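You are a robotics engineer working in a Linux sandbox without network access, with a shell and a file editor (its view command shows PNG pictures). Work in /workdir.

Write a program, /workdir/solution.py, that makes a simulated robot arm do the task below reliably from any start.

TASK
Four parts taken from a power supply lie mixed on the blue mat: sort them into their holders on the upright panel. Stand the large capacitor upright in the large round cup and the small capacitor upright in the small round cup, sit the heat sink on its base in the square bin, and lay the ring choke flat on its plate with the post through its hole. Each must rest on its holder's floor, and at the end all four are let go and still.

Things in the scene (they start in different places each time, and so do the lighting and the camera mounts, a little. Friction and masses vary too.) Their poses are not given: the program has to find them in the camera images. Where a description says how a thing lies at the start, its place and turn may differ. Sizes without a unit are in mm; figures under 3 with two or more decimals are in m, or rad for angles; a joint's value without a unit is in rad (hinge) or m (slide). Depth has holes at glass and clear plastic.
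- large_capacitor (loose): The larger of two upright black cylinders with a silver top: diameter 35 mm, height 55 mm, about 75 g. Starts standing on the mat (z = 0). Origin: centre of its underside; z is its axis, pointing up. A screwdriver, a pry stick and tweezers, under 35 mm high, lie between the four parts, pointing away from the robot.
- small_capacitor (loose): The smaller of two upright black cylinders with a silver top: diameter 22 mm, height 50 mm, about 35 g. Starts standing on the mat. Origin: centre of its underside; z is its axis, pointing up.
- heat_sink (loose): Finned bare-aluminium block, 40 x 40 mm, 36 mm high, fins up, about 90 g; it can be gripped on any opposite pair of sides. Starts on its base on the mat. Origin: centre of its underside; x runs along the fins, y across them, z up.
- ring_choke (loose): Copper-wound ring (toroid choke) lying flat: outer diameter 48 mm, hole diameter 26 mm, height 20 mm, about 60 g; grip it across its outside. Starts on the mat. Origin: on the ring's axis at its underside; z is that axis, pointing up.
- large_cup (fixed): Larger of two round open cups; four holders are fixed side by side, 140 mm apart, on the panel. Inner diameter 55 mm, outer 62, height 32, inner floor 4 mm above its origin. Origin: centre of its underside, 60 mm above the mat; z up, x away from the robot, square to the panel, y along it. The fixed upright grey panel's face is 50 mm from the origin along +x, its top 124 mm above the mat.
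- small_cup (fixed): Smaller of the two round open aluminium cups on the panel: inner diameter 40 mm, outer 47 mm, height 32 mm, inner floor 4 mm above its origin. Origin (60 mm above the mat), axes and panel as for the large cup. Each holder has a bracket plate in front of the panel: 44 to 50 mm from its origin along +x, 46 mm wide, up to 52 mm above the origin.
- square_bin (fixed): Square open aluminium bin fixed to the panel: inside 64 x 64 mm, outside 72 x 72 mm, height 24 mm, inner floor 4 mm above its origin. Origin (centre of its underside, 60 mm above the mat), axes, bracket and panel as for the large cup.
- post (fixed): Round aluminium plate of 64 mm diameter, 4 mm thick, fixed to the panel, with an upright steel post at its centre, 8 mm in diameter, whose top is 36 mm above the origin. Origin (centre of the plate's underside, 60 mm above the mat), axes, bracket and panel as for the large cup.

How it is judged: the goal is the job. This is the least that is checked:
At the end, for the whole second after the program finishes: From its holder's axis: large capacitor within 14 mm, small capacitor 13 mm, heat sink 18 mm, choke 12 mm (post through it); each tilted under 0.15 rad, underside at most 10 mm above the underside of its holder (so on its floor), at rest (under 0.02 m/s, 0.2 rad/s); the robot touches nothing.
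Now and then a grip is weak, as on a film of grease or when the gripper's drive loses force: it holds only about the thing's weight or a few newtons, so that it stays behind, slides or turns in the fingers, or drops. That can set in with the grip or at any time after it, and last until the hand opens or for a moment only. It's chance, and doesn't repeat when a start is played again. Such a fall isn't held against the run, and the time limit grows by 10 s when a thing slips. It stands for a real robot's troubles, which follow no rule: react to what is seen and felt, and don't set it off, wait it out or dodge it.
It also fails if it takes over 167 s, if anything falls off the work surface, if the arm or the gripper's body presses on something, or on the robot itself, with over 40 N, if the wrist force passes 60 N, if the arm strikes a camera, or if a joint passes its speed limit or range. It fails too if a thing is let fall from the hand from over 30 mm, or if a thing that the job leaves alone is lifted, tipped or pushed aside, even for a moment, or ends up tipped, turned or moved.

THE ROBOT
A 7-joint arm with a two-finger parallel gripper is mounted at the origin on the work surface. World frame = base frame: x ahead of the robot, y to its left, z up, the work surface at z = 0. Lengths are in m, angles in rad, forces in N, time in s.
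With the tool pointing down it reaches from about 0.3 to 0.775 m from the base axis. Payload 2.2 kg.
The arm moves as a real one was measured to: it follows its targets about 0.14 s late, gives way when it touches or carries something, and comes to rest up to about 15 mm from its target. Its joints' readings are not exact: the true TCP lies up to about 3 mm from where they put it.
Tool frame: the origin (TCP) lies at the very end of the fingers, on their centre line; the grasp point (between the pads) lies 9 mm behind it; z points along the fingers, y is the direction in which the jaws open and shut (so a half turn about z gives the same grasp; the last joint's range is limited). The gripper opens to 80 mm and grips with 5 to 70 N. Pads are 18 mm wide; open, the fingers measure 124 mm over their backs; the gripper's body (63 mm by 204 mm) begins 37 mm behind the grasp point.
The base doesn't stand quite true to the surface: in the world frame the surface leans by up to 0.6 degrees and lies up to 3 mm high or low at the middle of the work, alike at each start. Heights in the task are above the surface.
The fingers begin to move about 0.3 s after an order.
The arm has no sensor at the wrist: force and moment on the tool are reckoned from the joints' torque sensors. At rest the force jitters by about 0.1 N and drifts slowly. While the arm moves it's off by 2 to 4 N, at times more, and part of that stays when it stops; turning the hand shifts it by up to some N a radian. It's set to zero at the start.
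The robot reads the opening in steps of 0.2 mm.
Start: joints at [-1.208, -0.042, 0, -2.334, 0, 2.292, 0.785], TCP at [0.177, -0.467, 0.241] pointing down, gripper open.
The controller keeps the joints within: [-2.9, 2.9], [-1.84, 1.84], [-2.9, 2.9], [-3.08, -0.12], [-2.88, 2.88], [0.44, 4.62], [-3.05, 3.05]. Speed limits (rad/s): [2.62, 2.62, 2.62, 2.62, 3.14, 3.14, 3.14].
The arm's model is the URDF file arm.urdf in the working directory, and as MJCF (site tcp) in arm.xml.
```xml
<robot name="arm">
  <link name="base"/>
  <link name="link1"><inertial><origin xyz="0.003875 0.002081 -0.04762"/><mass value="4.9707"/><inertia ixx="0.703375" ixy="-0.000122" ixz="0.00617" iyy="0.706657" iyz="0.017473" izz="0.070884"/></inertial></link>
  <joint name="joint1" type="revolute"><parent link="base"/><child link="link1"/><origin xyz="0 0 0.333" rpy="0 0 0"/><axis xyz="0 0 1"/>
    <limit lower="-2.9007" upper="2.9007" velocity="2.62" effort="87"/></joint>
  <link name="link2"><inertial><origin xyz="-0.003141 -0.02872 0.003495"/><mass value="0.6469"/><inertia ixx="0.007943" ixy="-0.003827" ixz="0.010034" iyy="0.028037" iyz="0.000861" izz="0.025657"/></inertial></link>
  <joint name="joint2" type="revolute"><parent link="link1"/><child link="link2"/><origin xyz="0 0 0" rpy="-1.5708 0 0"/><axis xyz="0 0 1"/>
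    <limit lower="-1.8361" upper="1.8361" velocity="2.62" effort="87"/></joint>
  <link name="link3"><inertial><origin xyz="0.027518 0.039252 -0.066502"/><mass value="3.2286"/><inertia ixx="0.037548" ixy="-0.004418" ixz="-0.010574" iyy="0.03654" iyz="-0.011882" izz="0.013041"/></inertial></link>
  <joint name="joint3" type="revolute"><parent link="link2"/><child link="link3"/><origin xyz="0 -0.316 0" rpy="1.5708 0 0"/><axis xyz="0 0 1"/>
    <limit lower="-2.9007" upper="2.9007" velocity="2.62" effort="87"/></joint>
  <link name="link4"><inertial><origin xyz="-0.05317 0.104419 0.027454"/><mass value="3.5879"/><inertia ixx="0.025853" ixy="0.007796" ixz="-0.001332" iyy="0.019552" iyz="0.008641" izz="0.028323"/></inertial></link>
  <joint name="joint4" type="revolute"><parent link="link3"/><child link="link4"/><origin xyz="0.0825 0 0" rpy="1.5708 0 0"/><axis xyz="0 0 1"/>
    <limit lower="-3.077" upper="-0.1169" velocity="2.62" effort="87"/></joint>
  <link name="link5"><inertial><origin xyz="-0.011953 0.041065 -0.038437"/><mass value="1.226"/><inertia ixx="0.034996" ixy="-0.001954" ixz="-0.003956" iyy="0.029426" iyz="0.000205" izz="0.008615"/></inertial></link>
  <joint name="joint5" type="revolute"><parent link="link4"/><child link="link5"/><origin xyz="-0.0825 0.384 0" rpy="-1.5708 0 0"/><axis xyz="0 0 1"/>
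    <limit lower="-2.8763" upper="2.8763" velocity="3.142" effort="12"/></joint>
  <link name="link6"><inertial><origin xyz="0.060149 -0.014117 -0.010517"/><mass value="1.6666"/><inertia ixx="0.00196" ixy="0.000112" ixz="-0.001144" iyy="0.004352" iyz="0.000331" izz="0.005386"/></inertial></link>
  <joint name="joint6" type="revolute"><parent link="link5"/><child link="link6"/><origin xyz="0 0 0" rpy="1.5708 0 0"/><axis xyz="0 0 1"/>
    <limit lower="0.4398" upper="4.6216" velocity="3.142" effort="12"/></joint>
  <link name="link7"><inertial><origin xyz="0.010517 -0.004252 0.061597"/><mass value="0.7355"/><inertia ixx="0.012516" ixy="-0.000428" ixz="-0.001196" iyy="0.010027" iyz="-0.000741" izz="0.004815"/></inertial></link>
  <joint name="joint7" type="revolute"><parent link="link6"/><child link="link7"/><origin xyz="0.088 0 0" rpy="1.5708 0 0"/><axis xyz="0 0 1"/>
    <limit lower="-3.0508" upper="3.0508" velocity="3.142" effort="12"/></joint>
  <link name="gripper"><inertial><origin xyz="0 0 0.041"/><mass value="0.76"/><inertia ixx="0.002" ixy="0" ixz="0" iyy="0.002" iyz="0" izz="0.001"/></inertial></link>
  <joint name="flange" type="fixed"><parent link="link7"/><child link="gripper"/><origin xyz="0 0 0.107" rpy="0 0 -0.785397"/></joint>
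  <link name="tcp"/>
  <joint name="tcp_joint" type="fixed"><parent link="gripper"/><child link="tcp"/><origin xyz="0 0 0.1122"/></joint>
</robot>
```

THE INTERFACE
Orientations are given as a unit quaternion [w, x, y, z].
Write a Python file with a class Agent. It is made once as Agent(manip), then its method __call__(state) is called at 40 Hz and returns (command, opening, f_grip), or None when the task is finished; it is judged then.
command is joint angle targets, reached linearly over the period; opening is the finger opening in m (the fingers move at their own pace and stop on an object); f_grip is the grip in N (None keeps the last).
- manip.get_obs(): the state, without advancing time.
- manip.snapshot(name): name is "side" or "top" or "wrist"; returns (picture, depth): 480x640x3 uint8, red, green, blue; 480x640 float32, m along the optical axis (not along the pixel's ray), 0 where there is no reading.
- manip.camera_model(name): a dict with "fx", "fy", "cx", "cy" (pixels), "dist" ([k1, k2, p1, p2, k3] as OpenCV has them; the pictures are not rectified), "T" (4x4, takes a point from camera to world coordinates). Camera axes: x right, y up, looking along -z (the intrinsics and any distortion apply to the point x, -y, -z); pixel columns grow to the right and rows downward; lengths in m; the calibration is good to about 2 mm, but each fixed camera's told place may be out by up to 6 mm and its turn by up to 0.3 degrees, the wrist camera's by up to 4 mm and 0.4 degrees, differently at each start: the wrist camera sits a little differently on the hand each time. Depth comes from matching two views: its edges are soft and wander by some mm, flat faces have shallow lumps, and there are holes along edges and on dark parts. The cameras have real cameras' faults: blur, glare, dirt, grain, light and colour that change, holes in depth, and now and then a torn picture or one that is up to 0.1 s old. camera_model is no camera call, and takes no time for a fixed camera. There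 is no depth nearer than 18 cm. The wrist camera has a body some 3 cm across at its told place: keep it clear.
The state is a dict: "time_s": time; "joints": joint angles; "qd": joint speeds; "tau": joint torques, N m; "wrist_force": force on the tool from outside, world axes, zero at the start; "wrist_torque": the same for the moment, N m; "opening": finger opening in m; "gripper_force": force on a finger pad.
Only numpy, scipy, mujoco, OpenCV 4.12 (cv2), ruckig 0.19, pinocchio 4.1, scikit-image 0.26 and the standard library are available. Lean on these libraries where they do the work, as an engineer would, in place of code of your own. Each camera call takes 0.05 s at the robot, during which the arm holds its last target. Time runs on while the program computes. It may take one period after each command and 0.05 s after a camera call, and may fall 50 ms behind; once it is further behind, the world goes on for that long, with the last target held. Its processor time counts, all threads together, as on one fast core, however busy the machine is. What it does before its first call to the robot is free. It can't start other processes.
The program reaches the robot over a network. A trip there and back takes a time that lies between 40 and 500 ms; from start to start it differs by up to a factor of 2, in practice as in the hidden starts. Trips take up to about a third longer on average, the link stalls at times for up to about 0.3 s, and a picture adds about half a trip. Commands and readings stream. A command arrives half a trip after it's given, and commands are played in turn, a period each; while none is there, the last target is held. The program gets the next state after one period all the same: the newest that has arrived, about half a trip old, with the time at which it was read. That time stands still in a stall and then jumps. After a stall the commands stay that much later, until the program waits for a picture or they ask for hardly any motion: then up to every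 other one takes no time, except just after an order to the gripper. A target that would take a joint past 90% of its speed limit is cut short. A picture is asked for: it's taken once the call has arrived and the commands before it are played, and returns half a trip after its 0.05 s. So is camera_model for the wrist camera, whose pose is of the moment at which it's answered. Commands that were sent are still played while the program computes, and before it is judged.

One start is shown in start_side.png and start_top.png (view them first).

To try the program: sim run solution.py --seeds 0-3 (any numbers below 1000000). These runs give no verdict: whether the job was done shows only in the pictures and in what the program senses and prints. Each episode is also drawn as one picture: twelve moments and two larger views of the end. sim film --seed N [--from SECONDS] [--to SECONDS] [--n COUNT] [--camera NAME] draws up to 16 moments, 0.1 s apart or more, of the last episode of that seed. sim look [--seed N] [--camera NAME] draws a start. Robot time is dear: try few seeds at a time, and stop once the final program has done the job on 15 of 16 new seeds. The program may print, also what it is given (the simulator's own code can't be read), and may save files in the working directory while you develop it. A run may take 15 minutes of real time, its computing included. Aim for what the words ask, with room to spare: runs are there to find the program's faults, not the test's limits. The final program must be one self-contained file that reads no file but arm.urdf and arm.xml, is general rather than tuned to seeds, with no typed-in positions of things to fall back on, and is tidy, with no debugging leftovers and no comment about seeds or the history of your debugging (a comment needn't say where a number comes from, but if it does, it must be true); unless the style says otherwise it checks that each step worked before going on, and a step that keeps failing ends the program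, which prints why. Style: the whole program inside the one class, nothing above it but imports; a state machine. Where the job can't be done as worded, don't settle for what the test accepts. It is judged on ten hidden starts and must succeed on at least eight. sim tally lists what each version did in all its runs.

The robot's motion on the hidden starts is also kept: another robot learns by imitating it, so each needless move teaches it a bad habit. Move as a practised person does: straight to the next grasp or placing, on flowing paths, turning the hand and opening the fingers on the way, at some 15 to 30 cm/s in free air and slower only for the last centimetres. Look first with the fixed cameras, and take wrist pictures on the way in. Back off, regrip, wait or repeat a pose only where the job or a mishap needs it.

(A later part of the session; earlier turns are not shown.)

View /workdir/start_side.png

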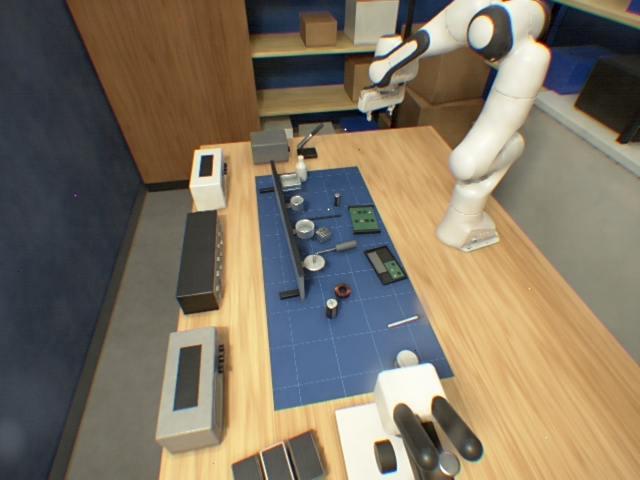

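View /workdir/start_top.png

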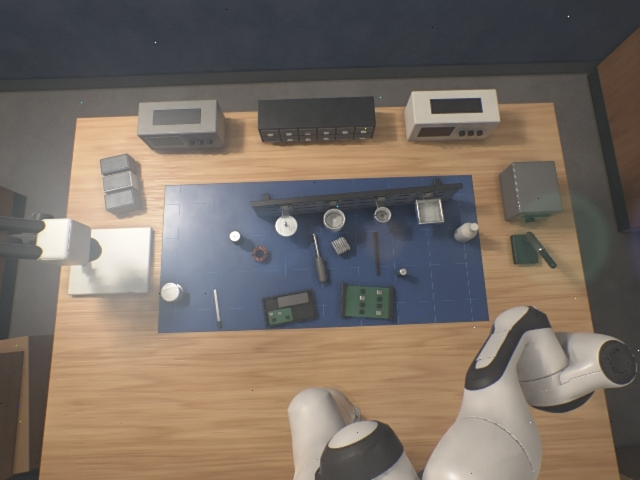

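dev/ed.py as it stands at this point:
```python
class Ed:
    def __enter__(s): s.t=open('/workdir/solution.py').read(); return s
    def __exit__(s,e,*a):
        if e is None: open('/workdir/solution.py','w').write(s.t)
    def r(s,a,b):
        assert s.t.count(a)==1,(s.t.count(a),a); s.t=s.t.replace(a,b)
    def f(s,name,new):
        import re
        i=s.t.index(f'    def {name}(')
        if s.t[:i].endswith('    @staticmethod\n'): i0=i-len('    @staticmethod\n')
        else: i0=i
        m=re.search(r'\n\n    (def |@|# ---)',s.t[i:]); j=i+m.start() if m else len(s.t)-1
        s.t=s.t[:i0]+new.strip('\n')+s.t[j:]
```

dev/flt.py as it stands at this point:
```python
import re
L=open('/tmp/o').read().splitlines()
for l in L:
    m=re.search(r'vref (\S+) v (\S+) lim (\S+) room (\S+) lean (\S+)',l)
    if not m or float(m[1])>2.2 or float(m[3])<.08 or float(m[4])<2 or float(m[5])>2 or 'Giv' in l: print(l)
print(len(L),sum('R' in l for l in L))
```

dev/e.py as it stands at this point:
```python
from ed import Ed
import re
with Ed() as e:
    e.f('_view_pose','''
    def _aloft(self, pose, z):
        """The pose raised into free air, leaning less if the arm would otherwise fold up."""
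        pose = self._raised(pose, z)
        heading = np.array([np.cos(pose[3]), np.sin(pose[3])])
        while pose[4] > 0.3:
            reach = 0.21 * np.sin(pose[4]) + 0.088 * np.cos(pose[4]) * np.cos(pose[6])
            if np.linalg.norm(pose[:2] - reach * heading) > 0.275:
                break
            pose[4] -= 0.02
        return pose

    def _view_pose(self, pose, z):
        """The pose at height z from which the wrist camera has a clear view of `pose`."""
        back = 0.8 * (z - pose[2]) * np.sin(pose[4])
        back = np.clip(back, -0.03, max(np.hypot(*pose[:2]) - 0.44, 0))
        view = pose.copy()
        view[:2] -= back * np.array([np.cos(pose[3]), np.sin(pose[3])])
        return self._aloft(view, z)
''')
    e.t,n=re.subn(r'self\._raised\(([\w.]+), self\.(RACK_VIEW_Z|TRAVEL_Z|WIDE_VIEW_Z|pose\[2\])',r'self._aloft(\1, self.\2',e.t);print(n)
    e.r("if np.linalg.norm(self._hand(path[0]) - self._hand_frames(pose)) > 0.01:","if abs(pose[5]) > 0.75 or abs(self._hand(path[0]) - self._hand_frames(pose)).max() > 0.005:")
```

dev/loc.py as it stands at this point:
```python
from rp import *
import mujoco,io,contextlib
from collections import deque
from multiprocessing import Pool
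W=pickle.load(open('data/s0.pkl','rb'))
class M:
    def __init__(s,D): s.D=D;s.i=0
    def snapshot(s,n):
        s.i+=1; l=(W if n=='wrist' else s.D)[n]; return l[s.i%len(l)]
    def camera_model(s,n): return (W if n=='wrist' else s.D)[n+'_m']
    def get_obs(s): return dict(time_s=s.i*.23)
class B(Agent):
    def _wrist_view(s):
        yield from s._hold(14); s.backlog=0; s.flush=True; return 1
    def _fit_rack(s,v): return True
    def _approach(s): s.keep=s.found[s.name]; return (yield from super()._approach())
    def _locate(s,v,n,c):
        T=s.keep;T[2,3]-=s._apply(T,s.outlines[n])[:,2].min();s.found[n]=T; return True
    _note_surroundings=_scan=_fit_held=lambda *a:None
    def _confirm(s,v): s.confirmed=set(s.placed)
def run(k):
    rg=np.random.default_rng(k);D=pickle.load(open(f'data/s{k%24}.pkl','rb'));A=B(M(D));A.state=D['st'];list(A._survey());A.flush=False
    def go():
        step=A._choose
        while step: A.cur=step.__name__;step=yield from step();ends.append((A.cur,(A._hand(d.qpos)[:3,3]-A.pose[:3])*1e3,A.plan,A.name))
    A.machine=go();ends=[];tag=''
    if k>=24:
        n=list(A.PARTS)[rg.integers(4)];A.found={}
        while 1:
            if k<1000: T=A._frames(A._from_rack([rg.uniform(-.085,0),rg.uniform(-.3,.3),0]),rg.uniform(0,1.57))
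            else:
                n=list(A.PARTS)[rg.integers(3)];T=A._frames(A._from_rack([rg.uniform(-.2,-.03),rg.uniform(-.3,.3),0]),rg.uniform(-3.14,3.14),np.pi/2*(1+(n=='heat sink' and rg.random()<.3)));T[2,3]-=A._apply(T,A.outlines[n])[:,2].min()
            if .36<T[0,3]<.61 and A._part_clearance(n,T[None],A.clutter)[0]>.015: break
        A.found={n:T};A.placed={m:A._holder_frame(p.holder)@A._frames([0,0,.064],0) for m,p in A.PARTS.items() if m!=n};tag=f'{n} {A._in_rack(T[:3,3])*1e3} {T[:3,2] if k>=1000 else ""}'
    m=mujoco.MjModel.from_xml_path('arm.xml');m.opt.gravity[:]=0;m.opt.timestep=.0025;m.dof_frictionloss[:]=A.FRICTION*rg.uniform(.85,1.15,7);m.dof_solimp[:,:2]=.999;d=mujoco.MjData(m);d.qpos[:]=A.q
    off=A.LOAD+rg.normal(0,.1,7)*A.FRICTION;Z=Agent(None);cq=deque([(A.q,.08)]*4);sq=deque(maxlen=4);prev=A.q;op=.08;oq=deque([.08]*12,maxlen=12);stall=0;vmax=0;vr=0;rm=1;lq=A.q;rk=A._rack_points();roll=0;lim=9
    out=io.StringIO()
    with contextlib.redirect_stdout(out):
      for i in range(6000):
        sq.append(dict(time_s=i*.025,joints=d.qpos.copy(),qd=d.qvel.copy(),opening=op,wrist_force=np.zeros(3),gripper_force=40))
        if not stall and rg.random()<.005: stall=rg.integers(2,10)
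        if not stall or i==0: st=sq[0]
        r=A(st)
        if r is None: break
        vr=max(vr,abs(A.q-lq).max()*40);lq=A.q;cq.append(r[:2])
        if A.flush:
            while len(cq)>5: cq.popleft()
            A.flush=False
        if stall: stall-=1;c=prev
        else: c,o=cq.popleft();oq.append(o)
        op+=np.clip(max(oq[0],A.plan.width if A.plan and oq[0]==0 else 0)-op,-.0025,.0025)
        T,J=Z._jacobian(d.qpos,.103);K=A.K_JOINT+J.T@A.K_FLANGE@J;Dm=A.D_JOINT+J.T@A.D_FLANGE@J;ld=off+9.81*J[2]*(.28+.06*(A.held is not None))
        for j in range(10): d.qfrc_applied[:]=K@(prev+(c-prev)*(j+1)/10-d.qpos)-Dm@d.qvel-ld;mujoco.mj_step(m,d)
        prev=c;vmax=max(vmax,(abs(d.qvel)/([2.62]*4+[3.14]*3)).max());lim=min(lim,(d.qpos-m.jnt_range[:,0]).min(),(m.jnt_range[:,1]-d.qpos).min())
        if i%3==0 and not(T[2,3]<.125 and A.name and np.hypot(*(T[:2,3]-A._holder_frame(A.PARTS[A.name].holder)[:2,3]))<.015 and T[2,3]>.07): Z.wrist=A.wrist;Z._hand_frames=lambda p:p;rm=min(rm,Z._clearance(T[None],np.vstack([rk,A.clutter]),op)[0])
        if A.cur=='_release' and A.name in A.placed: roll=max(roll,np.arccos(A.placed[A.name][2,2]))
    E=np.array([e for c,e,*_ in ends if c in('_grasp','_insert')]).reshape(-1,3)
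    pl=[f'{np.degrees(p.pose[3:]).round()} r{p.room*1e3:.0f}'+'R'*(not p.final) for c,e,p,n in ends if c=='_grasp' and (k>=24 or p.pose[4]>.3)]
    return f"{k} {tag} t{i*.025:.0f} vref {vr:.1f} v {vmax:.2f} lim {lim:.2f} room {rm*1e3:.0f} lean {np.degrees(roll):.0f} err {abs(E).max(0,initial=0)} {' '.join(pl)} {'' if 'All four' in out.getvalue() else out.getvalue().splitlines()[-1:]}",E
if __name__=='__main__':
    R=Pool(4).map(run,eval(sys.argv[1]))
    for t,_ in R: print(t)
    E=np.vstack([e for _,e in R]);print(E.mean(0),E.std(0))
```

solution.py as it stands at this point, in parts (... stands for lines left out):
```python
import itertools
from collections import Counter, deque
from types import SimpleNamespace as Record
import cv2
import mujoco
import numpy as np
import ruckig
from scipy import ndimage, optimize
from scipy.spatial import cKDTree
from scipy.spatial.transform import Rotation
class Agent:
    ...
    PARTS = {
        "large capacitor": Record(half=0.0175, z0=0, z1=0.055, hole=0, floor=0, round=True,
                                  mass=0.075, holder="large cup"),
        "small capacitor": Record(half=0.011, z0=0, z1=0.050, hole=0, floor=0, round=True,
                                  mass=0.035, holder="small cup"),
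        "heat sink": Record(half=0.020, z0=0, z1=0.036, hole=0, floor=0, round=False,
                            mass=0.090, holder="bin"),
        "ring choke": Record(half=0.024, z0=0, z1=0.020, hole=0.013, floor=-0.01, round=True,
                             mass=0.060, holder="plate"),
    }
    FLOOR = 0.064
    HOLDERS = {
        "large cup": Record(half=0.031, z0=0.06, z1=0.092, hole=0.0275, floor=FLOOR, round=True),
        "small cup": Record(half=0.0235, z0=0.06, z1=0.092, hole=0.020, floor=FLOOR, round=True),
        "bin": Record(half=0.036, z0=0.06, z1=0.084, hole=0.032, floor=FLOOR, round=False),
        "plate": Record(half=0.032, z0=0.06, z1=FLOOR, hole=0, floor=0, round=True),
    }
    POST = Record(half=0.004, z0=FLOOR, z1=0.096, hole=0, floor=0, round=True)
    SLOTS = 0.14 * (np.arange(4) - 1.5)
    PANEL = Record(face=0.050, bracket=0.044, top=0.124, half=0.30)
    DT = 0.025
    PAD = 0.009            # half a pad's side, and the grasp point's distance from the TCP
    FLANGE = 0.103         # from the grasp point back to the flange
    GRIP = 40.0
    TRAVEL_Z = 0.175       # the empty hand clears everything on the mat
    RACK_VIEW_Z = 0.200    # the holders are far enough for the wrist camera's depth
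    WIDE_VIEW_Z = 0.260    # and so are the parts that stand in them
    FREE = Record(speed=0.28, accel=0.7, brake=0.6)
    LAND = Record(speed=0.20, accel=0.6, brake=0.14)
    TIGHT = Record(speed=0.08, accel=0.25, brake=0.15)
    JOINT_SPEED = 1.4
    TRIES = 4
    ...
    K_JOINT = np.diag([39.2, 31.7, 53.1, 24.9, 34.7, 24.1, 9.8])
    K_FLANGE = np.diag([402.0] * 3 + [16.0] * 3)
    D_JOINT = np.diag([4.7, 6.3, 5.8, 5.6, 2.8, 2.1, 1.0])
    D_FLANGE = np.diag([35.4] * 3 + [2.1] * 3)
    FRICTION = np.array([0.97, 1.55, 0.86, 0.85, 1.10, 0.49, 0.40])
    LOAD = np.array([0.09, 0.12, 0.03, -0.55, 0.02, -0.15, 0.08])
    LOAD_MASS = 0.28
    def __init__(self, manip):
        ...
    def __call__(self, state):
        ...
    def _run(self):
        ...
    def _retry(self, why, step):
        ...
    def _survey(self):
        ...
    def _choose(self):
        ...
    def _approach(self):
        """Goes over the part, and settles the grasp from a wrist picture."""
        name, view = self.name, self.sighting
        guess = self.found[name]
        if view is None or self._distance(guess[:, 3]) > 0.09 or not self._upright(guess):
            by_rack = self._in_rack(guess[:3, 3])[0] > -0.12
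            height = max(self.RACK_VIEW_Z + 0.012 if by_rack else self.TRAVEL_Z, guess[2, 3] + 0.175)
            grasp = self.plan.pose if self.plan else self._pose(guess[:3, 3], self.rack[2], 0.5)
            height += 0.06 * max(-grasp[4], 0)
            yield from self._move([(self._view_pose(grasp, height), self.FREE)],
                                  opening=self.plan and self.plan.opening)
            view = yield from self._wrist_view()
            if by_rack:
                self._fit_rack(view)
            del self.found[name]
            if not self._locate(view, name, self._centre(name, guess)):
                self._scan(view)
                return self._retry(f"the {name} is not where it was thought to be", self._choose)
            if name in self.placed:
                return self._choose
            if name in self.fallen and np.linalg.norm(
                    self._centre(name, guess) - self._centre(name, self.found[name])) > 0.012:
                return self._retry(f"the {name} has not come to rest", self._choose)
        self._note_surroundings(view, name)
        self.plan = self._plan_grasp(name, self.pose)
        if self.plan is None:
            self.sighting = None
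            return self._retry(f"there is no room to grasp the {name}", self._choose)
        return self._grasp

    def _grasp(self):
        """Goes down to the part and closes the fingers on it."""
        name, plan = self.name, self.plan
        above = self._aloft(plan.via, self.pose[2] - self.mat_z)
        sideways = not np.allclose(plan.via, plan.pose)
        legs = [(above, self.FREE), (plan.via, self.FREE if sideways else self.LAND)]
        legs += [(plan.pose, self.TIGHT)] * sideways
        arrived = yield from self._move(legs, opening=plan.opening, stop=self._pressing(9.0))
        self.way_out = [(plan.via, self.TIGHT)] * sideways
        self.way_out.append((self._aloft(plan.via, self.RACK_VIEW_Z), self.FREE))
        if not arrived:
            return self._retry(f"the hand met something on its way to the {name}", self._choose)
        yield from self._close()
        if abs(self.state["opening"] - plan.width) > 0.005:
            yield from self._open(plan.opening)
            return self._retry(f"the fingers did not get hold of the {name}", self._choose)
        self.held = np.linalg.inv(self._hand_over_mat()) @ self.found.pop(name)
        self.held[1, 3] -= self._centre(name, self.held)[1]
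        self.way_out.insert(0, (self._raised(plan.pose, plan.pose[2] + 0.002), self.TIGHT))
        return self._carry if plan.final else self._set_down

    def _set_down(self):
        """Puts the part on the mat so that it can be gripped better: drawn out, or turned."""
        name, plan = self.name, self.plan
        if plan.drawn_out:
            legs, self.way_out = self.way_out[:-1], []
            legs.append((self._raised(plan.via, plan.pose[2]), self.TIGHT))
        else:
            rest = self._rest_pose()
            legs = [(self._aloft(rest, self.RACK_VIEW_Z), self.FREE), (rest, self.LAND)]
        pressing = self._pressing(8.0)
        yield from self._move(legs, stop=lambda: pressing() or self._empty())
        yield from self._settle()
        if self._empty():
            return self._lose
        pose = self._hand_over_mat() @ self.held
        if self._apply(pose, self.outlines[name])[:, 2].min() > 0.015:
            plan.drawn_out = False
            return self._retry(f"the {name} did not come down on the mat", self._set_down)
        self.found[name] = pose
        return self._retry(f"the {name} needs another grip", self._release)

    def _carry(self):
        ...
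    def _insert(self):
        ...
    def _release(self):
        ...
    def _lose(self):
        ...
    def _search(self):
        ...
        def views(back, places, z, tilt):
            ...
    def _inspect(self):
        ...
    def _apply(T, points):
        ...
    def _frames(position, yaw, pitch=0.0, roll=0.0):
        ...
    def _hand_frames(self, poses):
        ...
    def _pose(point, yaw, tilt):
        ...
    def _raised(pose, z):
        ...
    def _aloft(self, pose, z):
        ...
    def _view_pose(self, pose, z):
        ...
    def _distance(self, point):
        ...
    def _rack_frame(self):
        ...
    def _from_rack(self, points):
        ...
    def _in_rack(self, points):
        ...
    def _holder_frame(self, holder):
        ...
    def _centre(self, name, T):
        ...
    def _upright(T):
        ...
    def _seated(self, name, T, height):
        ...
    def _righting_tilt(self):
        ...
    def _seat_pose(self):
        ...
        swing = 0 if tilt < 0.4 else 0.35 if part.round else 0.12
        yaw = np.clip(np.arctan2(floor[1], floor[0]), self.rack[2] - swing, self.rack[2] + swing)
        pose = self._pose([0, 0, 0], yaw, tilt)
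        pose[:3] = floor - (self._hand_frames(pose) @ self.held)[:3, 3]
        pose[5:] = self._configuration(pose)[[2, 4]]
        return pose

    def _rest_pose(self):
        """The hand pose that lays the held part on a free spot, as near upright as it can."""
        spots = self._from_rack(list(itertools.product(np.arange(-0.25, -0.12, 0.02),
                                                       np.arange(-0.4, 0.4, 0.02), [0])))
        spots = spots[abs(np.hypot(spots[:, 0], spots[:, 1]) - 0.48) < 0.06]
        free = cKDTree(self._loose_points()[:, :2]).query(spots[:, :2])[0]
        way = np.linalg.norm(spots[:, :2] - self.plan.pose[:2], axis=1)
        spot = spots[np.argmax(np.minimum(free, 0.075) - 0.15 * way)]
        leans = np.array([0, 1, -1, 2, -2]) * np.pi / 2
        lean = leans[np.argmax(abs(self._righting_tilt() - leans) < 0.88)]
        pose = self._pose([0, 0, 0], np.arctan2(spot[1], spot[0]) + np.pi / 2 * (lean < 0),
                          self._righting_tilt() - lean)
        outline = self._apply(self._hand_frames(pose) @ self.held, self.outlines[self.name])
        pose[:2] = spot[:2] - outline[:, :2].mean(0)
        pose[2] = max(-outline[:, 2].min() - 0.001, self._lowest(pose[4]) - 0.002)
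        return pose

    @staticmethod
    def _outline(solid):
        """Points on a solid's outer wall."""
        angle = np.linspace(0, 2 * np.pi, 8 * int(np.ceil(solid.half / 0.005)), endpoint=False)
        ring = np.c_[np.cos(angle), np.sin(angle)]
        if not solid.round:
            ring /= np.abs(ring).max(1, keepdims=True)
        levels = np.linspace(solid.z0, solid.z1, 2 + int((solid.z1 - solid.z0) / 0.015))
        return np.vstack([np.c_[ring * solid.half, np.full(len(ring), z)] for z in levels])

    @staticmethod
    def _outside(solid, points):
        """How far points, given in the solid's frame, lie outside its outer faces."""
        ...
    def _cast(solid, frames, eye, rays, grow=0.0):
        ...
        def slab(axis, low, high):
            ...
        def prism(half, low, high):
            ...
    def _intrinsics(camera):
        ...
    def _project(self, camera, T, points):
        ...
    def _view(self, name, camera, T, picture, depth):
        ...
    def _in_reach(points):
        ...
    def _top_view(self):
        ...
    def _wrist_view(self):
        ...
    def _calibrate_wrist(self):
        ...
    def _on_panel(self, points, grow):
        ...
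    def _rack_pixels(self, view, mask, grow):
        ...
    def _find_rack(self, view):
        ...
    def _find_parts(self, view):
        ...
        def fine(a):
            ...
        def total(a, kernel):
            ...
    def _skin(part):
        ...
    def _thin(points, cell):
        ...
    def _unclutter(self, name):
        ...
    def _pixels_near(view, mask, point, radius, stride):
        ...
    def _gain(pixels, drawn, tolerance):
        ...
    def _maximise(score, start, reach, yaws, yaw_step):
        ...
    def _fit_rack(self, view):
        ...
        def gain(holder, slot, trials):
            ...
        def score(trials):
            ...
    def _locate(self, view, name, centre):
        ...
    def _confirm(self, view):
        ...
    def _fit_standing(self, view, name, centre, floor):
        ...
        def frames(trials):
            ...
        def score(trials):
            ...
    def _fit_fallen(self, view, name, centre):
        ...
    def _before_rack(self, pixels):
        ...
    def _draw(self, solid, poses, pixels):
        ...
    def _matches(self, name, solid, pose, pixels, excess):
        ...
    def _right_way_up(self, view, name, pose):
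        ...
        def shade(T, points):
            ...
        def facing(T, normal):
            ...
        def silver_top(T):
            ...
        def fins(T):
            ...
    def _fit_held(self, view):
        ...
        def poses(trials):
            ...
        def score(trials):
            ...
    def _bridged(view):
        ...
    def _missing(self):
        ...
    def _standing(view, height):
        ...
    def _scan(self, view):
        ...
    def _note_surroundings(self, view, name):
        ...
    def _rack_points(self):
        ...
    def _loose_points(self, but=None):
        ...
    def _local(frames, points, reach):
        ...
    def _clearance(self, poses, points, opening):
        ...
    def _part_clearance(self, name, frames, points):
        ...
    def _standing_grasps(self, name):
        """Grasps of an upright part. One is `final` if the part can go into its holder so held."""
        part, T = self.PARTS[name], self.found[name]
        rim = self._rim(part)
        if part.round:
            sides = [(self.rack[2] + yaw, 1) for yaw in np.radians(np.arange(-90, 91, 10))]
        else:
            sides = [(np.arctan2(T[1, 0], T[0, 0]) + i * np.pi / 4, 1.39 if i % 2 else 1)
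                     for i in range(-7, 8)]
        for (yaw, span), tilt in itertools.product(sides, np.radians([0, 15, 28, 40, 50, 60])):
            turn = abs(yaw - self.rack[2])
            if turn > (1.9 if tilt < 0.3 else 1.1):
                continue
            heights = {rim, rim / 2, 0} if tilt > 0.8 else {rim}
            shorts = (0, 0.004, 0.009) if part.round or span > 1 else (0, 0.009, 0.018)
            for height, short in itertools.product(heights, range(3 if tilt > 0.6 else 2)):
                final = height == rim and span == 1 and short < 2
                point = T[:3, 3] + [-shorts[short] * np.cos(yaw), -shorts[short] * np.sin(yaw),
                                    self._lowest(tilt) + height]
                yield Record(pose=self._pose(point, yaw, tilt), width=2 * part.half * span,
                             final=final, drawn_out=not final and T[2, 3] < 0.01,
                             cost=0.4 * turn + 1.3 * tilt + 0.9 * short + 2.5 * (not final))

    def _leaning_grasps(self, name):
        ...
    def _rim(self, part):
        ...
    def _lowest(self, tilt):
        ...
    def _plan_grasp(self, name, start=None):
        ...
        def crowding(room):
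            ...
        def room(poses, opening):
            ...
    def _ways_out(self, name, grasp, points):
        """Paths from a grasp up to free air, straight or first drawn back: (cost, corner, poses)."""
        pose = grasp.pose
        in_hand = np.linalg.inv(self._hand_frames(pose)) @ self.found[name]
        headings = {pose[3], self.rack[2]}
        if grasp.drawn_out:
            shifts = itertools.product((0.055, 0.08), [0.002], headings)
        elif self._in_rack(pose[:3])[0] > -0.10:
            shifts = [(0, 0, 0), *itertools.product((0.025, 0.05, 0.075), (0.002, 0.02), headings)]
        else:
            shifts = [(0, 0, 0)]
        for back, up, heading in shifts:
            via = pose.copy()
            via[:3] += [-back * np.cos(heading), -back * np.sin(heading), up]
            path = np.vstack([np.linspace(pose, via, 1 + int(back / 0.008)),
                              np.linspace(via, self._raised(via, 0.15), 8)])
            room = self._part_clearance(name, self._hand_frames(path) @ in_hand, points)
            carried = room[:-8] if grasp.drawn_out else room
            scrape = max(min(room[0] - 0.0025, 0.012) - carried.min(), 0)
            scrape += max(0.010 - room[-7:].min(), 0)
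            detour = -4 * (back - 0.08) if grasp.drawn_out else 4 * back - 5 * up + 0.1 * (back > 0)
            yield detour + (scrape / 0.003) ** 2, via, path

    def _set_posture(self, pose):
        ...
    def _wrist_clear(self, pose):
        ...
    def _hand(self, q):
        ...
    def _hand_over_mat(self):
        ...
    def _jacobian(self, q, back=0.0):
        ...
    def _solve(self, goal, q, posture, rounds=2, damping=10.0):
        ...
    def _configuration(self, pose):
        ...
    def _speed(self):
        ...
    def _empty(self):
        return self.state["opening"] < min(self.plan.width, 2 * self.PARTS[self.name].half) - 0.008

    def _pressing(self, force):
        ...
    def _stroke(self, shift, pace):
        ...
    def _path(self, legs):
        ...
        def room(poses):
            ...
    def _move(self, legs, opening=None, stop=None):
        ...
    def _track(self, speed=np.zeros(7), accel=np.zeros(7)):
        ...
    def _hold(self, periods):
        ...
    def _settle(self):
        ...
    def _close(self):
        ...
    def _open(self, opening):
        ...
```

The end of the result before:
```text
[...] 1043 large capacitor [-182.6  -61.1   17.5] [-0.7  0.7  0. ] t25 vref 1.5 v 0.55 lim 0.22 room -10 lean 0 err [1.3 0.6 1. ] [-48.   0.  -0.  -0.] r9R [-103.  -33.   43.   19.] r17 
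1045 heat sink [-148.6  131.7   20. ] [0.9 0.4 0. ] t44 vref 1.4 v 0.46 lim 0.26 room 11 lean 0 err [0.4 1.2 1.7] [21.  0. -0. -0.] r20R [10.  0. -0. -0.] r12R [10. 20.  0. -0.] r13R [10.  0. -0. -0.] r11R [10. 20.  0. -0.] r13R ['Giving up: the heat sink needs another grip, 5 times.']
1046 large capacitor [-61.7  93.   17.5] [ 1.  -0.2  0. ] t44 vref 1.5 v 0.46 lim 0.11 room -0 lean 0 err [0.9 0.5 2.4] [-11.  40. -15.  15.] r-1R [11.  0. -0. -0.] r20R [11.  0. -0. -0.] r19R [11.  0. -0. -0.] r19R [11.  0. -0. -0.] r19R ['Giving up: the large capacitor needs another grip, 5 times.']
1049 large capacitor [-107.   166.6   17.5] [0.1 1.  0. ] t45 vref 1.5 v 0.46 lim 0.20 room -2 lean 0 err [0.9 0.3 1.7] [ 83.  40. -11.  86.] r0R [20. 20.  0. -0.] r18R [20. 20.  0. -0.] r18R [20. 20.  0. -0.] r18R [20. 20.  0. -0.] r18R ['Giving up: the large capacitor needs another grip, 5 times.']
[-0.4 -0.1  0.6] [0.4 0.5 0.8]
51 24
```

```bash
cd /workdir; cat > dev/e.py <<'E'
from ed import Ed
with Ed() as e:
    e.r('''leaning less if the arm would otherwise fold up."""
        pose = self._raised(pose, z)
''','''leaning less where the arm would fold up or stretch out."""
        pose = self._raised(pose, z)
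        pose[4] = max(pose[4], -0.3)
''')
    e.r('''            height += 0.06 * max(-grasp[4], 0)
''','''            height += 0.025 * (grasp[4] < 0)
''')
    e.r("np.linspace(via, self._raised(via, 0.15), 8)","np.linspace(via, self._aloft(via, self.TRAVEL_Z), 8)")
    e.f('_rest_pose','''
    def _rest_pose(self):
        """The hand pose that lays the held part on a free spot, as near upright as it can."""
        leans = np.array([0, 1, -1, 2, -2]) * np.pi / 2
        tilts = self._righting_tilt() - leans
        choice = np.argmax((tilts > -0.75) & (tilts < 0.88))
        # A part left lying points to the side or to the robot, from where it can be righted.
        yaws = [0, -0.5, 0.5] if choice == 0 else np.pi * (leans[choice] > 0) + np.array([-1.3, 0])
        spots = self._from_rack(list(itertools.product(np.arange(-0.26, -0.11, 0.025),
                                                       np.arange(-0.36, 0.37, 0.03), [0])))
        spots = spots[(np.hypot(spots[:, 0], spots[:, 1]) > 0.41 + 0.07 * (tilts[choice] > 0.4))
                      & (np.linalg.norm(spots[:, :2] - self.plan.pose[:2], axis=1) < 0.4)]
        points, options = np.vstack([self._rack_points(), self._loose_points()]), []
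        free = cKDTree(points[:, :2]).query(spots[:, :2])[0]
        merit = np.minimum(free, 0.07) - 0.1 * np.linalg.norm(spots[:, :2] - self.plan.pose[:2], axis=1)
        for i, yaw in itertools.product(np.argsort(-merit)[:12], yaws):
            pose = self._pose([0, 0, 0], np.arctan2(spots[i, 1], spots[i, 0]) + yaw, tilts[choice])
            outline = self._apply(self._hand_frames(pose) @ self.held, self.outlines[self.name])
            pose[:2] = spots[i, :2] - outline[:, :2].mean(0)
            pose[2] = max(-outline[:, 2].min() - 0.001, self._lowest(pose[4]) - 0.002)
            room = self._clearance([pose], points, self.plan.width + 0.018)[0]
            options.append((merit[i] + 4 * min(room, 0.02) - 0.005 * abs(pose[3] - self.pose[3]), pose))
        poses = [pose for _, pose in sorted(options, key=lambda option: -option[0])]
        return next((pose for pose in poses if self._set_posture(pose)), None)
''')
    e.r('''            rest = self._rest_pose()
''','''            rest = self._rest_pose()
            if rest is None:
                print(f"Giving up: there is nowhere to put the {name} down.")
                return None
''')
    e.r('''            sides = [(np.arctan2(T[1, 0], T[0, 0]) + i * np.pi / 4, 1.39 if i % 2 else 1)
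                     for i in range(-7, 8)]
''','''            # Square to a pair of sides, or else askew, from the front.
            own = np.arctan2(T[1, 0], T[0, 0])
            sides = [(own + i * np.pi / 2, 1) for i in range(-4, 5)]
            sides += [(yaw, abs(np.cos(yaw - own)) + abs(np.sin(yaw - own)))
                      for yaw in self.rack[2] + np.radians([-20, -10, 0, 10, 20])]
''')
    e.r('''        if abs(self.state["opening"] - plan.width) > 0.005:''','''        if self._empty() or self.state["opening"] > plan.width + 0.004:''')
    e.r("< min(self.plan.width, 2 * self.PARTS[self.name].half) - 0.008","< 2 * self.PARTS[self.name].half - 0.006")
    e.r("(0.055, 0.08), [0.002]","(0.055, 0.08, 0.105), [0.002]")
    e.r("-4 * (back - 0.08)","10 * (0.105 - back)")
E
python dev/e.py; python - <<'E'
s=open('dev/loc.py').read()
s=s.replace("lim=min(lim,(d.qpos-m.jnt_range[:,0]).min(),(m.jnt_range[:,1]-d.qpos).min())","l_=min((d.qpos-m.jnt_range[:,0]).min(),(m.jnt_range[:,1]-d.qpos).min())\n        if l_<lim: lim=l_;wl=f'{A.cur} {d.qpos} {A.pose*1e3}'")
s=s.replace("rm=min(rm,Z._clearance(T[None],np.vstack([rk,A.clutter]),op)[0])","r_=Z._clearance(T[None],np.vstack([rk,A.clutter]),op)[0];wr=f'{A.cur} {A.name} {A._in_rack(T[:3,3])*1e3}' if r_<rm else wr;rm=min(rm,r_)")
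s=s.replace("{' '.join(pl)}","{' '.join(pl)} {wl*int(lim<.08)} {wr*int(rm<.002)}")
open('dev/loc.py','w').write(s)
E
export OMP_NUM_THREADS=1; python dev/loc.py '[0,2,10,17,20,31,33,40,42,46,176,58,91,109,150,258,90,11]';  python dev/loc.py 'range(1000,1050)' > /tmp/o;python dev/flt.py | cut -c1-330
```

```text
0 0
multiprocessing.pool.RemoteTraceback: 
"""
Traceback (most recent call last):
  File "/workdir/dev/loc.py", line 56, in run
    if i%3==0 and not(T[2,3]<.125 and A.name and np.hypot(*(T[:2,3]-A._holder_frame(A.PARTS[A.name].holder)[:2,3]))<.015 and T[2,3]>.07): Z.wrist=A.wrist;Z._hand_frames=lambda p:p;r_=Z._clearance(T[None],np.vstack([rk,A.clutter]),op)[0];wr=f'{A.cur} {A.name} {A._in_rack(T[:3,3])*1e3}' if r_<rm else wr;rm=min(rm,r_)
                                                                                                                                                                                                                                                                                                            ^^
UnboundLocalError: cannot access local variable 'wr' where it is not associated with a value
"""

The above exception was the direct cause of the following exception:

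Traceback (most recent call last):
  File "/workdir/dev/loc.py", line 62, in <module>
    R=Pool(4).map(run,eval(sys.argv[1]))
UnboundLocalError: cannot access local variable 'wr' where it is not associated with a value
multiprocessing.pool.RemoteTraceback: 
"""
Traceback (most recent call last):
  File "/workdir/dev/loc.py", line 56, in run
    if i%3==0 and not(T[2,3]<.125 and A.name and np.hypot(*(T[:2,3]-A._holder_frame(A.PARTS[A.name].holder)[:2,3]))<.015 and T[2,3]>.07): Z.wrist=A.wrist;Z._hand_frames=lambda p:p;r_=Z._clearance(T[None],np.vstack([rk,A.clutter]),op)[0];wr=f'{A.cur} {A.name} {A._in_rack(T[:3,3])*1e3}' if r_<rm else wr;rm=min(rm,r_)
                                                                                                                                                                                                                                                                                                            ^^
UnboundLocalError: cannot access local variable 'wr' where it is not associated with a value
"""

The above exception was the direct cause of the following exception:

Traceback (most recent call last):
  File "/workdir/dev/loc.py", line 62, in <module>
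    R=Pool(4).map(run,eval(sys.argv[1]))
UnboundLocalError: cannot access local variable 'wr' where it is not associated with a value
```

```bash
cd /workdir; sed -i "s/roll=0;lim=9/roll=0;lim=9;wr=wl=''/; s/np.hypot(\*(T\[:2,3\]-A._holder_frame(A.PARTS\[A.name\].holder)\[:2,3\]))<.015/min(np.hypot(*(T[:2,3]-A._holder_frame(h)[:2,3])) for h in A.HOLDERS)<.015/" dev/loc.py
export OMP_NUM_THREADS=1; python dev/loc.py '[0,2,10,17,20,31,33,40,42,46,176,58,91,109,150,258,90,11]';  python dev/loc.py 'range(1000,1050)' > /tmp/o;python dev/flt.py | cut -c1-330
```

```text
0  t41 vref 1.3 v 0.42 lim 0.51 room 13 lean 0 err [0.7 1.5 3.7]    
2  t41 vref 1.3 v 0.47 lim 0.23 room 14 lean 0 err [0.9 1.3 2. ] [-5. 28. -5.  3.] r11   
10  t40 vref 1.5 v 0.46 lim 0.14 room 15 lean 0 err [0.6 1.  1.1] [ 15.  40.  15. -23.] r28   
17  t40 vref 0.9 v 0.32 lim 0.66 room 15 lean 0 err [0.7 2.1 3. ]    
20  t39 vref 1.2 v 0.39 lim 0.43 room 26 lean 0 err [0.7 1.2 0.9]    
31 heat sink [-79.2 103.6   0. ]  t14 vref 1.5 v 0.48 lim 0.02 room 11 lean 0 err [0.8 0.3 1.8] [ 43.  50.  39. -27.] r14 _approach [-0.8 -0.3  0.4 -3.1 -0.3  3.4  0.8] [ 397.9 -107.1  223.3  159.4  611.7  476.2 -324.5]  
33 ring choke [-36.7 244.9   0. ]  t14 vref 1.5 v 0.45 lim 0.01 room 13 lean 0 err [1.2 0.5 0.5] [ 3. 50. -9. 18.] r12 _approach [-0.  -0.4 -0.1 -3.1  0.2  3.3  0.8] [ 399.3  -13.7  223.  -308.1  618.6 -114.8  222.9]  
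40 heat sink [-26.1 265.2   0. ]  t14 vref 1.5 v 0.46 lim 0.01 room 9 lean 0 err [1.1 0.7 1.4] [ 5. 50. -6. 14.] r12 _approach [ 0.1 -0.3 -0.  -3.1  0.2  3.4  0.8] [ 404.7   15.2  220.4 -194.1  679.5  -84.1  195.1]  
42 large capacitor [-47.7 215.2   0. ]  t14 vref 1.7 v 0.68 lim 0.01 room 14 lean 0 err [0.8 2.1 1.1] [ -5.  40. -41.  12.] r15 _approach [ 0.3 -0.6 -0.3 -3.1  0.   3.   1.2] [ 368.9   78.9  222.9 -411.3  497.2 -510.7  151.2]  
46 heat sink [ -78.4 -136.5    0. ]  t13 vref 1.5 v 0.53 lim 0.02 room 14 lean 0 err [0.4 0.4 1.3] [-34.  50. -16.  36.] r16 _approach [-0.1 -0.3 -0.1 -3.1  0.5  3.5  0.7] [ 382.  -130.   221.6 -750.   651.2 -206.6  472.9]  
176 large capacitor [-72.4 259.    0. ]  t13 vref 1.4 v 0.44 lim 0.07 room 20 lean 0 err [0.3 0.4 0.3] [-17.  15. -23.  -8.] r12 _approach [-0.1 -0.7 -0.1 -3.  -0.1  2.4  1.4] [ 310.2  -39.9  228.9 -701.   144.8 -218.5  -77.4]  
58 heat sink [ -10.2 -154.1    0. ]  t21 vref 1.5 v 0.51 lim 0.18 room 3 lean 0 err [1.1 0.3 0.3] [ -4.  50.   5. -13.] r2R [ 19.  28.   0. 108.] r28   
91 heat sink [ -7.6 191.6   0. ]  t20 vref 1.6 v 0.66 lim 0.01 room 1 lean 0 err [0.7 0.4 1.3] [ -5.  50. -36.  25.] r0R [26. 15. -1. -0.] r21 _approach [ 0.6 -0.3 -0.4 -3.1  0.4  3.6  0.9] [ 398.3   80.7  221.  -356.3  664.1 -484.   327.5] _set_down heat sink [-17.3 191.1  26.4] 
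109 heat sink [-13.5 150.    0. ]  t20 vref 1.5 v 0.48 lim 0.02 room 6 lean 0 err [2.  0.3 2.3] [-3. 50. -6. 15.] r5R [30. 15. 13. -1.] r12 _approach [-0.1 -0.4 -0.  -3.1  0.2  3.4  0.8] [ 402.   -42.2  221.  -325.7  665.1  -82.5  204. ]  
150 heat sink [-26.7 139.4   0. ]  t21 vref 1.5 v 0.53 lim 0.01 room 9 lean 0 err [1.2 0.4 0.8] [ -2.  50. -22.  27.] r8R [-16.   0.  -0.  -0.] r16 _approach [ 0.2 -0.4 -0.2 -3.1  0.3  3.4  0.8] [ 402.1   16.6  223.1 -374.9  616.5 -268.   328.9]  
258 heat sink [-10.4 153.4   0. ]  t20 vref 1.6 v 0.64 lim 0.00 room 3 lean 0 err [1.  0.3 1. ] [ -5.  50. -31.  30.] r3R [ 10.  15. -11.  -0.] r24 _approach [ 0.6 -0.3 -0.3 -3.1  0.5  3.7  0.8] [ 382.2   78.7  220.5 -342.1  675.6 -414.9  405. ]  
90 heat sink [-27.   11.1   0. ]  t22 vref 1.5 v 0.51 lim 0.03 room 9 lean 0 err [1.1 0.3 2. ] [-5. 50. -6. 19.] r8R [ 37.  50.  10. -35.] r14 _approach [-0.2 -0.5 -0.  -3.1  0.2  2.9  0.8] [ 374.1  -35.   220.8 -349.1  424.3  -83.9  260.3]  
11  t48 vref 4.7 v 0.74 lim 0.12 room 5 lean 0 err [0.5 1.3 1.3]    ['Giving up: cannot find the small capacitor.']
[-0.2 -0.2  0.4] [0.5 0.6 1. ]
1000 small capacitor [-97.3 -17.4  11. ] [-0.3 -1.   0. ] t13 vref 1.5 v 0.44 lim 0.48 room -2 lean 0 err [0.5 0.2 0.6] [-107.  -45.   39.   26.] r-2  _carry small capacitor [-108.4  -60.1   29.4] 
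1001 small capacitor [-197.3 -187.4   11. ] [-0.6  0.8  0. ] t42 vref 0.9 v 0.32 lim 0.47 room 37 lean 0 err [0.2 0.1 2.2] [-51.   0.  -0.  -0.] r34R [-26.   0.  -0.  -0.] r61R [-26.   0.  -0.  -0.] r60R [-26.   0.  -0.  -0.] r60R [-26.   0.  -0.  -0.] r60R   ['Giving up: the small capacitor needs another grip, 5 times.']
1002 small capacitor [-139.3  148.6   11. ] [ 0.8 -0.6  0. ] t47 vref 1.8 v 0.58 lim 0.07 room 16 lean 0 err [0.5 0.7 0.6] [-40.  20. -34.  -6.] r21R [-50.   0.  -0.  -0.] r16R [-47.   0.  -0.  -0.] r32R [-48.   0.  -0.  -0.] r32R [-48.   0.  -0.  -0.] r32R _approach [-0.1 -0.6 -0.2 -3.  -0.2  2.5  1.5] [ 324.5  -32.4  211.  -89
1003 heat sink [-77.1 -95.7  20. ] [0.8 0.6 0. ] t47 vref 1.5 v 0.46 lim 0.22 room 4 lean 0 err [1.5 1.  1.5] [ 35.  40.   0. 118.] r4R [-99.   0.  -0.  -0.] r11R [-103.    0.   -0.   -0.] r39R [-103.    0.   -0.   -0.] r39R [-103.    0.   -0.   -0.] r39R   ['Giving up: the heat sink needs another grip, 5 times.']
1004 large capacitor [-177.9 -216.9   17.5] [ 0.7 -0.7  0. ] t45 vref 1.4 v 0.45 lim 0.53 room 21 lean 0 err [0.6 0.6 1.7] [-43.   0.  -0.  -0.] r36R [-96.   0.  -0.  -0.] r22R [-95.   0.  -0.  -0.] r23R [-95.   0.  -0.  -0.] r23R [-95.   0.  -0.  -0.] r23R   ['Giving up: the large capacitor needs another grip, 5 times.']
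1005 large capacitor [ -41.8 -127.6   17.5] [0.6 0.8 0. ] t4 vref 0.7 v 0.26 lim 0.20 room 105 lean 0 err [0. 0. 0.]    ['Giving up: there is no room to grasp the large capacitor, 5 times.']
1006 small capacitor [ -97.9 -121.3   11. ] [-0.1 -1.   0. ] t47 vref 1.4 v 0.45 lim 0.53 room 2 lean 0 err [0.4 0.3 1.4] [-94.   0.  -0.  -0.] r2R [-85.   0.  -0.  -0.] r19R [-85.   0.  -0.  -0.] r20R [-85.   0.  -0.  -0.] r20R [-85.   0.  -0.  -0.] r20R  _set_down small capacitor [-101.1 -146.4   13.6] ['Giving up: the small c
1007 large capacitor [-61.3  85.8  17.5] [-0.3 -0.9  0. ] t5 vref 0.7 v 0.27 lim 0.15 room 135 lean 0 err [0. 0. 0.]    ['Giving up: there is no room to grasp the large capacitor, 5 times.']
1010 heat sink [-73.2 -54.3  36. ] [ 0.  0. -1.] t44 vref 1.5 v 0.54 lim 0.24 room 10 lean 0 err [0.7 0.4 1. ] [ 23.  40.  -1. 109.] r7R [-21.  20.   0.  -0.] r12R [-22.  20.  -0.   0.] r23R [-22.  20.  -0.   0.] r20R [-22.  20.   0.  -0.] r23R   ['Giving up: the heat sink needs another grip, 5 times.']
1012 large capacitor [ -67.3 -156.9   17.5] [-0.6  0.8  0. ] t4 vref 0.6 v 0.25 lim 0.29 room 108 lean 0 err [0. 0. 0.]    ['Giving up: there is no room to grasp the large capacitor, 5 times.']
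1013 heat sink [-186.6  103.6   20. ] [ 0.9 -0.3  0. ] t46 vref 1.4 v 0.45 lim 0.31 room 40 lean 0 err [0.3 0.7 2.1] [-19.   0.  -0.  -0.] r41R [-60.   0.  -0.  -0.] r51R [-60.   0.  -0.  -0.] r51R [-60.   0.  -0.  -0.] r50R [-60.   0.  -0.  -0.] r50R   ['Giving up: the heat sink needs another grip, 5 times.']
1015 small capacitor [-96.8  84.8  11. ] [-0.8 -0.6  0. ] t26 vref 1.6 v 0.66 lim 0.02 room 19 lean 0 err [0.4 0.4 1.6] [ 34.  40.  22. -22.] r24R [188. -33.   0.  -0.] r53 _approach [-0.5 -0.4  0.2 -3.1 -0.3  3.3  0.7] [ 394.2  -68.7  219.7  221.5  556.3  299.5 -308.2]  
1016 large capacitor [-124.7  -87.8   17.5] [0.9 0.5 0. ] t45 vref 1.5 v 0.48 lim 0.18 room 9 lean 0 err [0.5 0.5 1.9] [ 29.  40.  -1. 129.] r6R [-100.  -20.   21.   17.] r14R [-101.  -20.   23.   18.] r23R [-101.  -20.   23.   18.] r23R [-101.    0.   -0.   -0.] r11R   ['Giving up: the large capacitor needs another grip, 5 time
1017 heat sink [-60.4 283.5  36. ] [ 0.  0. -1.] t47 vref 1.4 v 0.45 lim 0.38 room 14 lean 0 err [0.5 0.5 2.1] [126.   0.  -0.  -0.] r14R [24.  0. -0. -0.] r31R [24.  0. -0. -0.] r31R [24.  0. -0. -0.] r31R [40.  0. -0. -0.] r15R   ['Giving up: the heat sink needs another grip, 5 times.']
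1019 small capacitor [ -80.2 -138.7   11. ] [-0.8 -0.6  0. ] t43 vref 1.5 v 0.53 lim 0.26 room 14 lean 0 err [0.8 0.3 0.8] [36. 40. -3. 99.] r18R [-26.  20.  -0.   0.] r14R [-27.   0.  -0.  -0.] r20R [-30.   0.  -0.  -0.] r51R [-30.   0.  -0.  -0.] r53R   ['Giving up: the small capacitor needs another grip, 5 times.']
1021 small capacitor [-186.3  294.9   11. ] [-0.8 -0.7  0. ] t17 vref 2.8 v 0.62 lim 0.05 room 18 lean 0 err [0.8 2.2 1.2] [221. -33.   7. -11.] r54 _approach [-0.  -0.7  0.1 -3.  -0.2  2.5 -1.4] [ 324.3   23.6  220.8 2573.2 -224.4   62.3 -203.3]  
1022 large capacitor [-43.9  53.9  17.5] [0.6 0.8 0. ] t5 vref 0.7 v 0.25 lim 0.25 room 94 lean 0 err [0. 0. 0.]    ['Giving up: there is no room to grasp the large capacitor, 5 times.']
1024 large capacitor [-156.1  -77.8   17.5] [-0.7  0.7  0. ] t43 vref 0.8 v 0.31 lim 0.48 room 38 lean 0 err [0.9 0.4 0.7] [-41.   0.  -0.  -0.] r38R [-21.   0.  -0.  -0.] r36R [-21.   0.  -0.  -0.] r37R [-21.   0.  -0.  -0.] r37R [-21.   0.  -0.  -0.] r37R   ['Giving up: the large capacitor needs another grip, 5 times.']
1025 heat sink [ -93.1 -202.7   36. ] [ 0. -0. -1.] t43 vref 1.4 v 0.52 lim 0.38 room 13 lean 0 err [0.5 0.2 1.7] [ 3. 20. 19. -1.] r12R [-26.  20.   0.  -0.] r26R [-26.  20.   0.  -0.] r26R [-26.  20.   0.  -0.] r26R [-26.  20.   0.  -0.] r26R   ['Giving up: the heat sink needs another grip, 5 times.']
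1026 large capacitor [ -98.8 -183.3   17.5] [-1.  -0.2  0. ] t43 vref 1.5 v 0.56 lim 0.07 room 21 lean 0 err [0.3 0.1 1. ] [ 13.  40.  16. -27.] r17R [-30.   0.  -0.  -0.] r22R [-30.   0.  -0.  -0.] r22R [-30.   0.  -0.  -0.] r22R [-30.   0.  -0.  -0.] r22R _approach [-0.7 -0.3  0.2 -3.  -0.4  3.4  0.8] [ 410.4 -119.9  213.4  17
1027 heat sink [-31.4 -84.4  36. ] [-0. -0. -1.] t4 vref 0.7 v 0.26 lim 0.21 room 102 lean 0 err [0. 0. 0.]    ['Giving up: there is no room to grasp the heat sink, 5 times.']
1028 small capacitor [-32.4 -34.1  11. ] [0.5 0.8 0. ] t5 vref 0.7 v 0.26 lim 0.21 room 116 lean 0 err [0. 0. 0.]    ['Giving up: there is no room to grasp the small capacitor, 5 times.']
1030 large capacitor [-195.7  187.7   17.5] [0.9 0.5 0. ] t46 vref 1.4 v 0.45 lim 0.17 room 30 lean 0 err [0.2 0.2 1.2] [27.  0. -0. -0.] r30R [-43.   0.  -0.  -0.] r61R [-43.   0.  -0.  -0.] r61R [-43.   0.  -0.  -0.] r61R [-43.   0.  -0.  -0.] r61R   ['Giving up: the large capacitor needs another grip, 5 times.']
1031 heat sink [-38.4  97.3  36. ] [ 0.  0. -1.] t5 vref 0.7 v 0.28 lim 0.20 room 114 lean 0 err [0. 0. 0.]    ['Giving up: there is no room to grasp the heat sink, 5 times.']
1033 heat sink [-51.6 252.4  20. ] [0.7 0.7 0. ] t6 vref 0.9 v 0.37 lim 0.01 room 113 lean 0 err [0. 0. 0.]  _approach [ 0.  -0.7  0.1 -3.1 -0.1  2.6  1.3] [ 332.3   71.5  224.9 -357.6  328.9    0.     0. ]  ['Giving up: there is no room to grasp the heat sink, 5 times.']
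1035 large capacitor [-135.4  173.6   17.5] [-0.9  0.3  0. ] t43 vref 1.1 v 0.34 lim 0.27 room 26 lean 0 err [0.4 0.6 1. ] [-20.   0.  -0.  -0.] r27R [-54.   0.  -0.  -0.] r37R [-54.   0.  -0.  -0.] r37R [-54.   0.  -0.  -0.] r37R [-54.   0.  -0.  -0.] r38R   ['Giving up: the large capacitor needs another grip, 5 times.']
1039 heat sink [-118.3   32.3   20. ] [-0.1  1.   0. ] t14 vref 1.4 v 0.45 lim 0.48 room 1 lean 0 err [0.5 0.5 1. ] [ 94. -45. -33. -28.] r1  _grasp heat sink [-122.9   67.4   41.5] 
1040 heat sink [-67.1 127.   36. ] [ 0.  0. -1.] t5 vref 0.8 v 0.31 lim 0.02 room 128 lean 0 err [0. 0. 0.]  _approach [-0.1 -0.6  0.  -3.1 -0.   2.8  1. ] [ 362.1   24.1  220.1 -216.6  392.3    0.     0. ]  ['Giving up: there is no room to grasp the heat sink, 5 times.']
1042 small capacitor [-100.6   20.9   11. ] [0.8 0.6 0. ] t26 vref 1.5 v 0.46 lim 0.14 room 0 lean 0 err [1.  0.6 0.6] [ 37.  40.  -1. 128.] r2R [204. -33.  -0.   0.] r14  _set_down small capacitor [-80.6  36.5  36.5] 
1043 large capacitor [-182.6  -61.1   17.5] [-0.7  0.7  0. ] t44 vref 1.3 v 0.43 lim 0.22 room 11 lean 0 err [0.6 0.9 1.8] [-48.   0.  -0.  -0.] r9R [-16.   0.  -0.  -0.] r20R [-16.   0.  -0.  -0.] r20R [-16.   0.  -0.  -0.] r20R [-16.   0.  -0.  -0.] r20R   ['Giving up: the large capacitor needs another grip, 5 times.']
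1045 heat sink [-148.6  131.7   20. ] [0.9 0.4 0. ] t45 vref 1.4 v 0.45 lim 0.33 room 20 lean 0 err [0.4 0.6 1.5] [21.  0. -0. -0.] r20R [-67.   0.  -0.  -0.] r19R [-67.   0.  -0.  -0.] r19R [-67.   0.  -0.  -0.] r19R [-67.   0.  -0.  -0.] r19R   ['Giving up: the heat sink needs another grip, 5 times.']
1046 large capacitor [-61.7  93.   17.5] [ 1.  -0.2  0. ] t48 vref 1.5 v 0.46 lim 0.11 room -0 lean 0 err [0.9 0.3 0.7] [-11.  40. -15.  15.] r-1R [10.  0. -0. -0.] r15R [12.  0. -0. -0.] r21R [12.  0. -0. -0.] r21R [12.  0. -0. -0.] r21R  _set_down large capacitor [-36.3  85.5  26.2] ['Giving up: the large capacitor needs anoth
1048 heat sink [-179.9  264.9   20. ] [-0.2 -1.   0. ] t27 vref 2.4 v 0.59 lim 0.18 room 21 lean 0 err [0.5 0.5 0.5] [79.  0. -0. -0.] r95R [199. -33.   0.  -0.] r17   
1049 large capacitor [-107.   166.6   17.5] [0.1 1.  0. ] t47 vref 1.5 v 0.45 lim 0.20 room -2 lean 0 err [1.  0.4 1.6] [ 83.  40. -11.  86.] r0R [-56.   0.  -0.  -0.] r22R [-56.   0.  -0.  -0.] r23R [-55.   0.  -0.  -0.] r22R [-55.   0.  -0.  -0.] r24R  _set_down large capacitor [-103.5  194.4   22.6] ['Giving up: the large cap
[-0.3  0.   0.6] [0.3 0.4 0.6]
51 25
```

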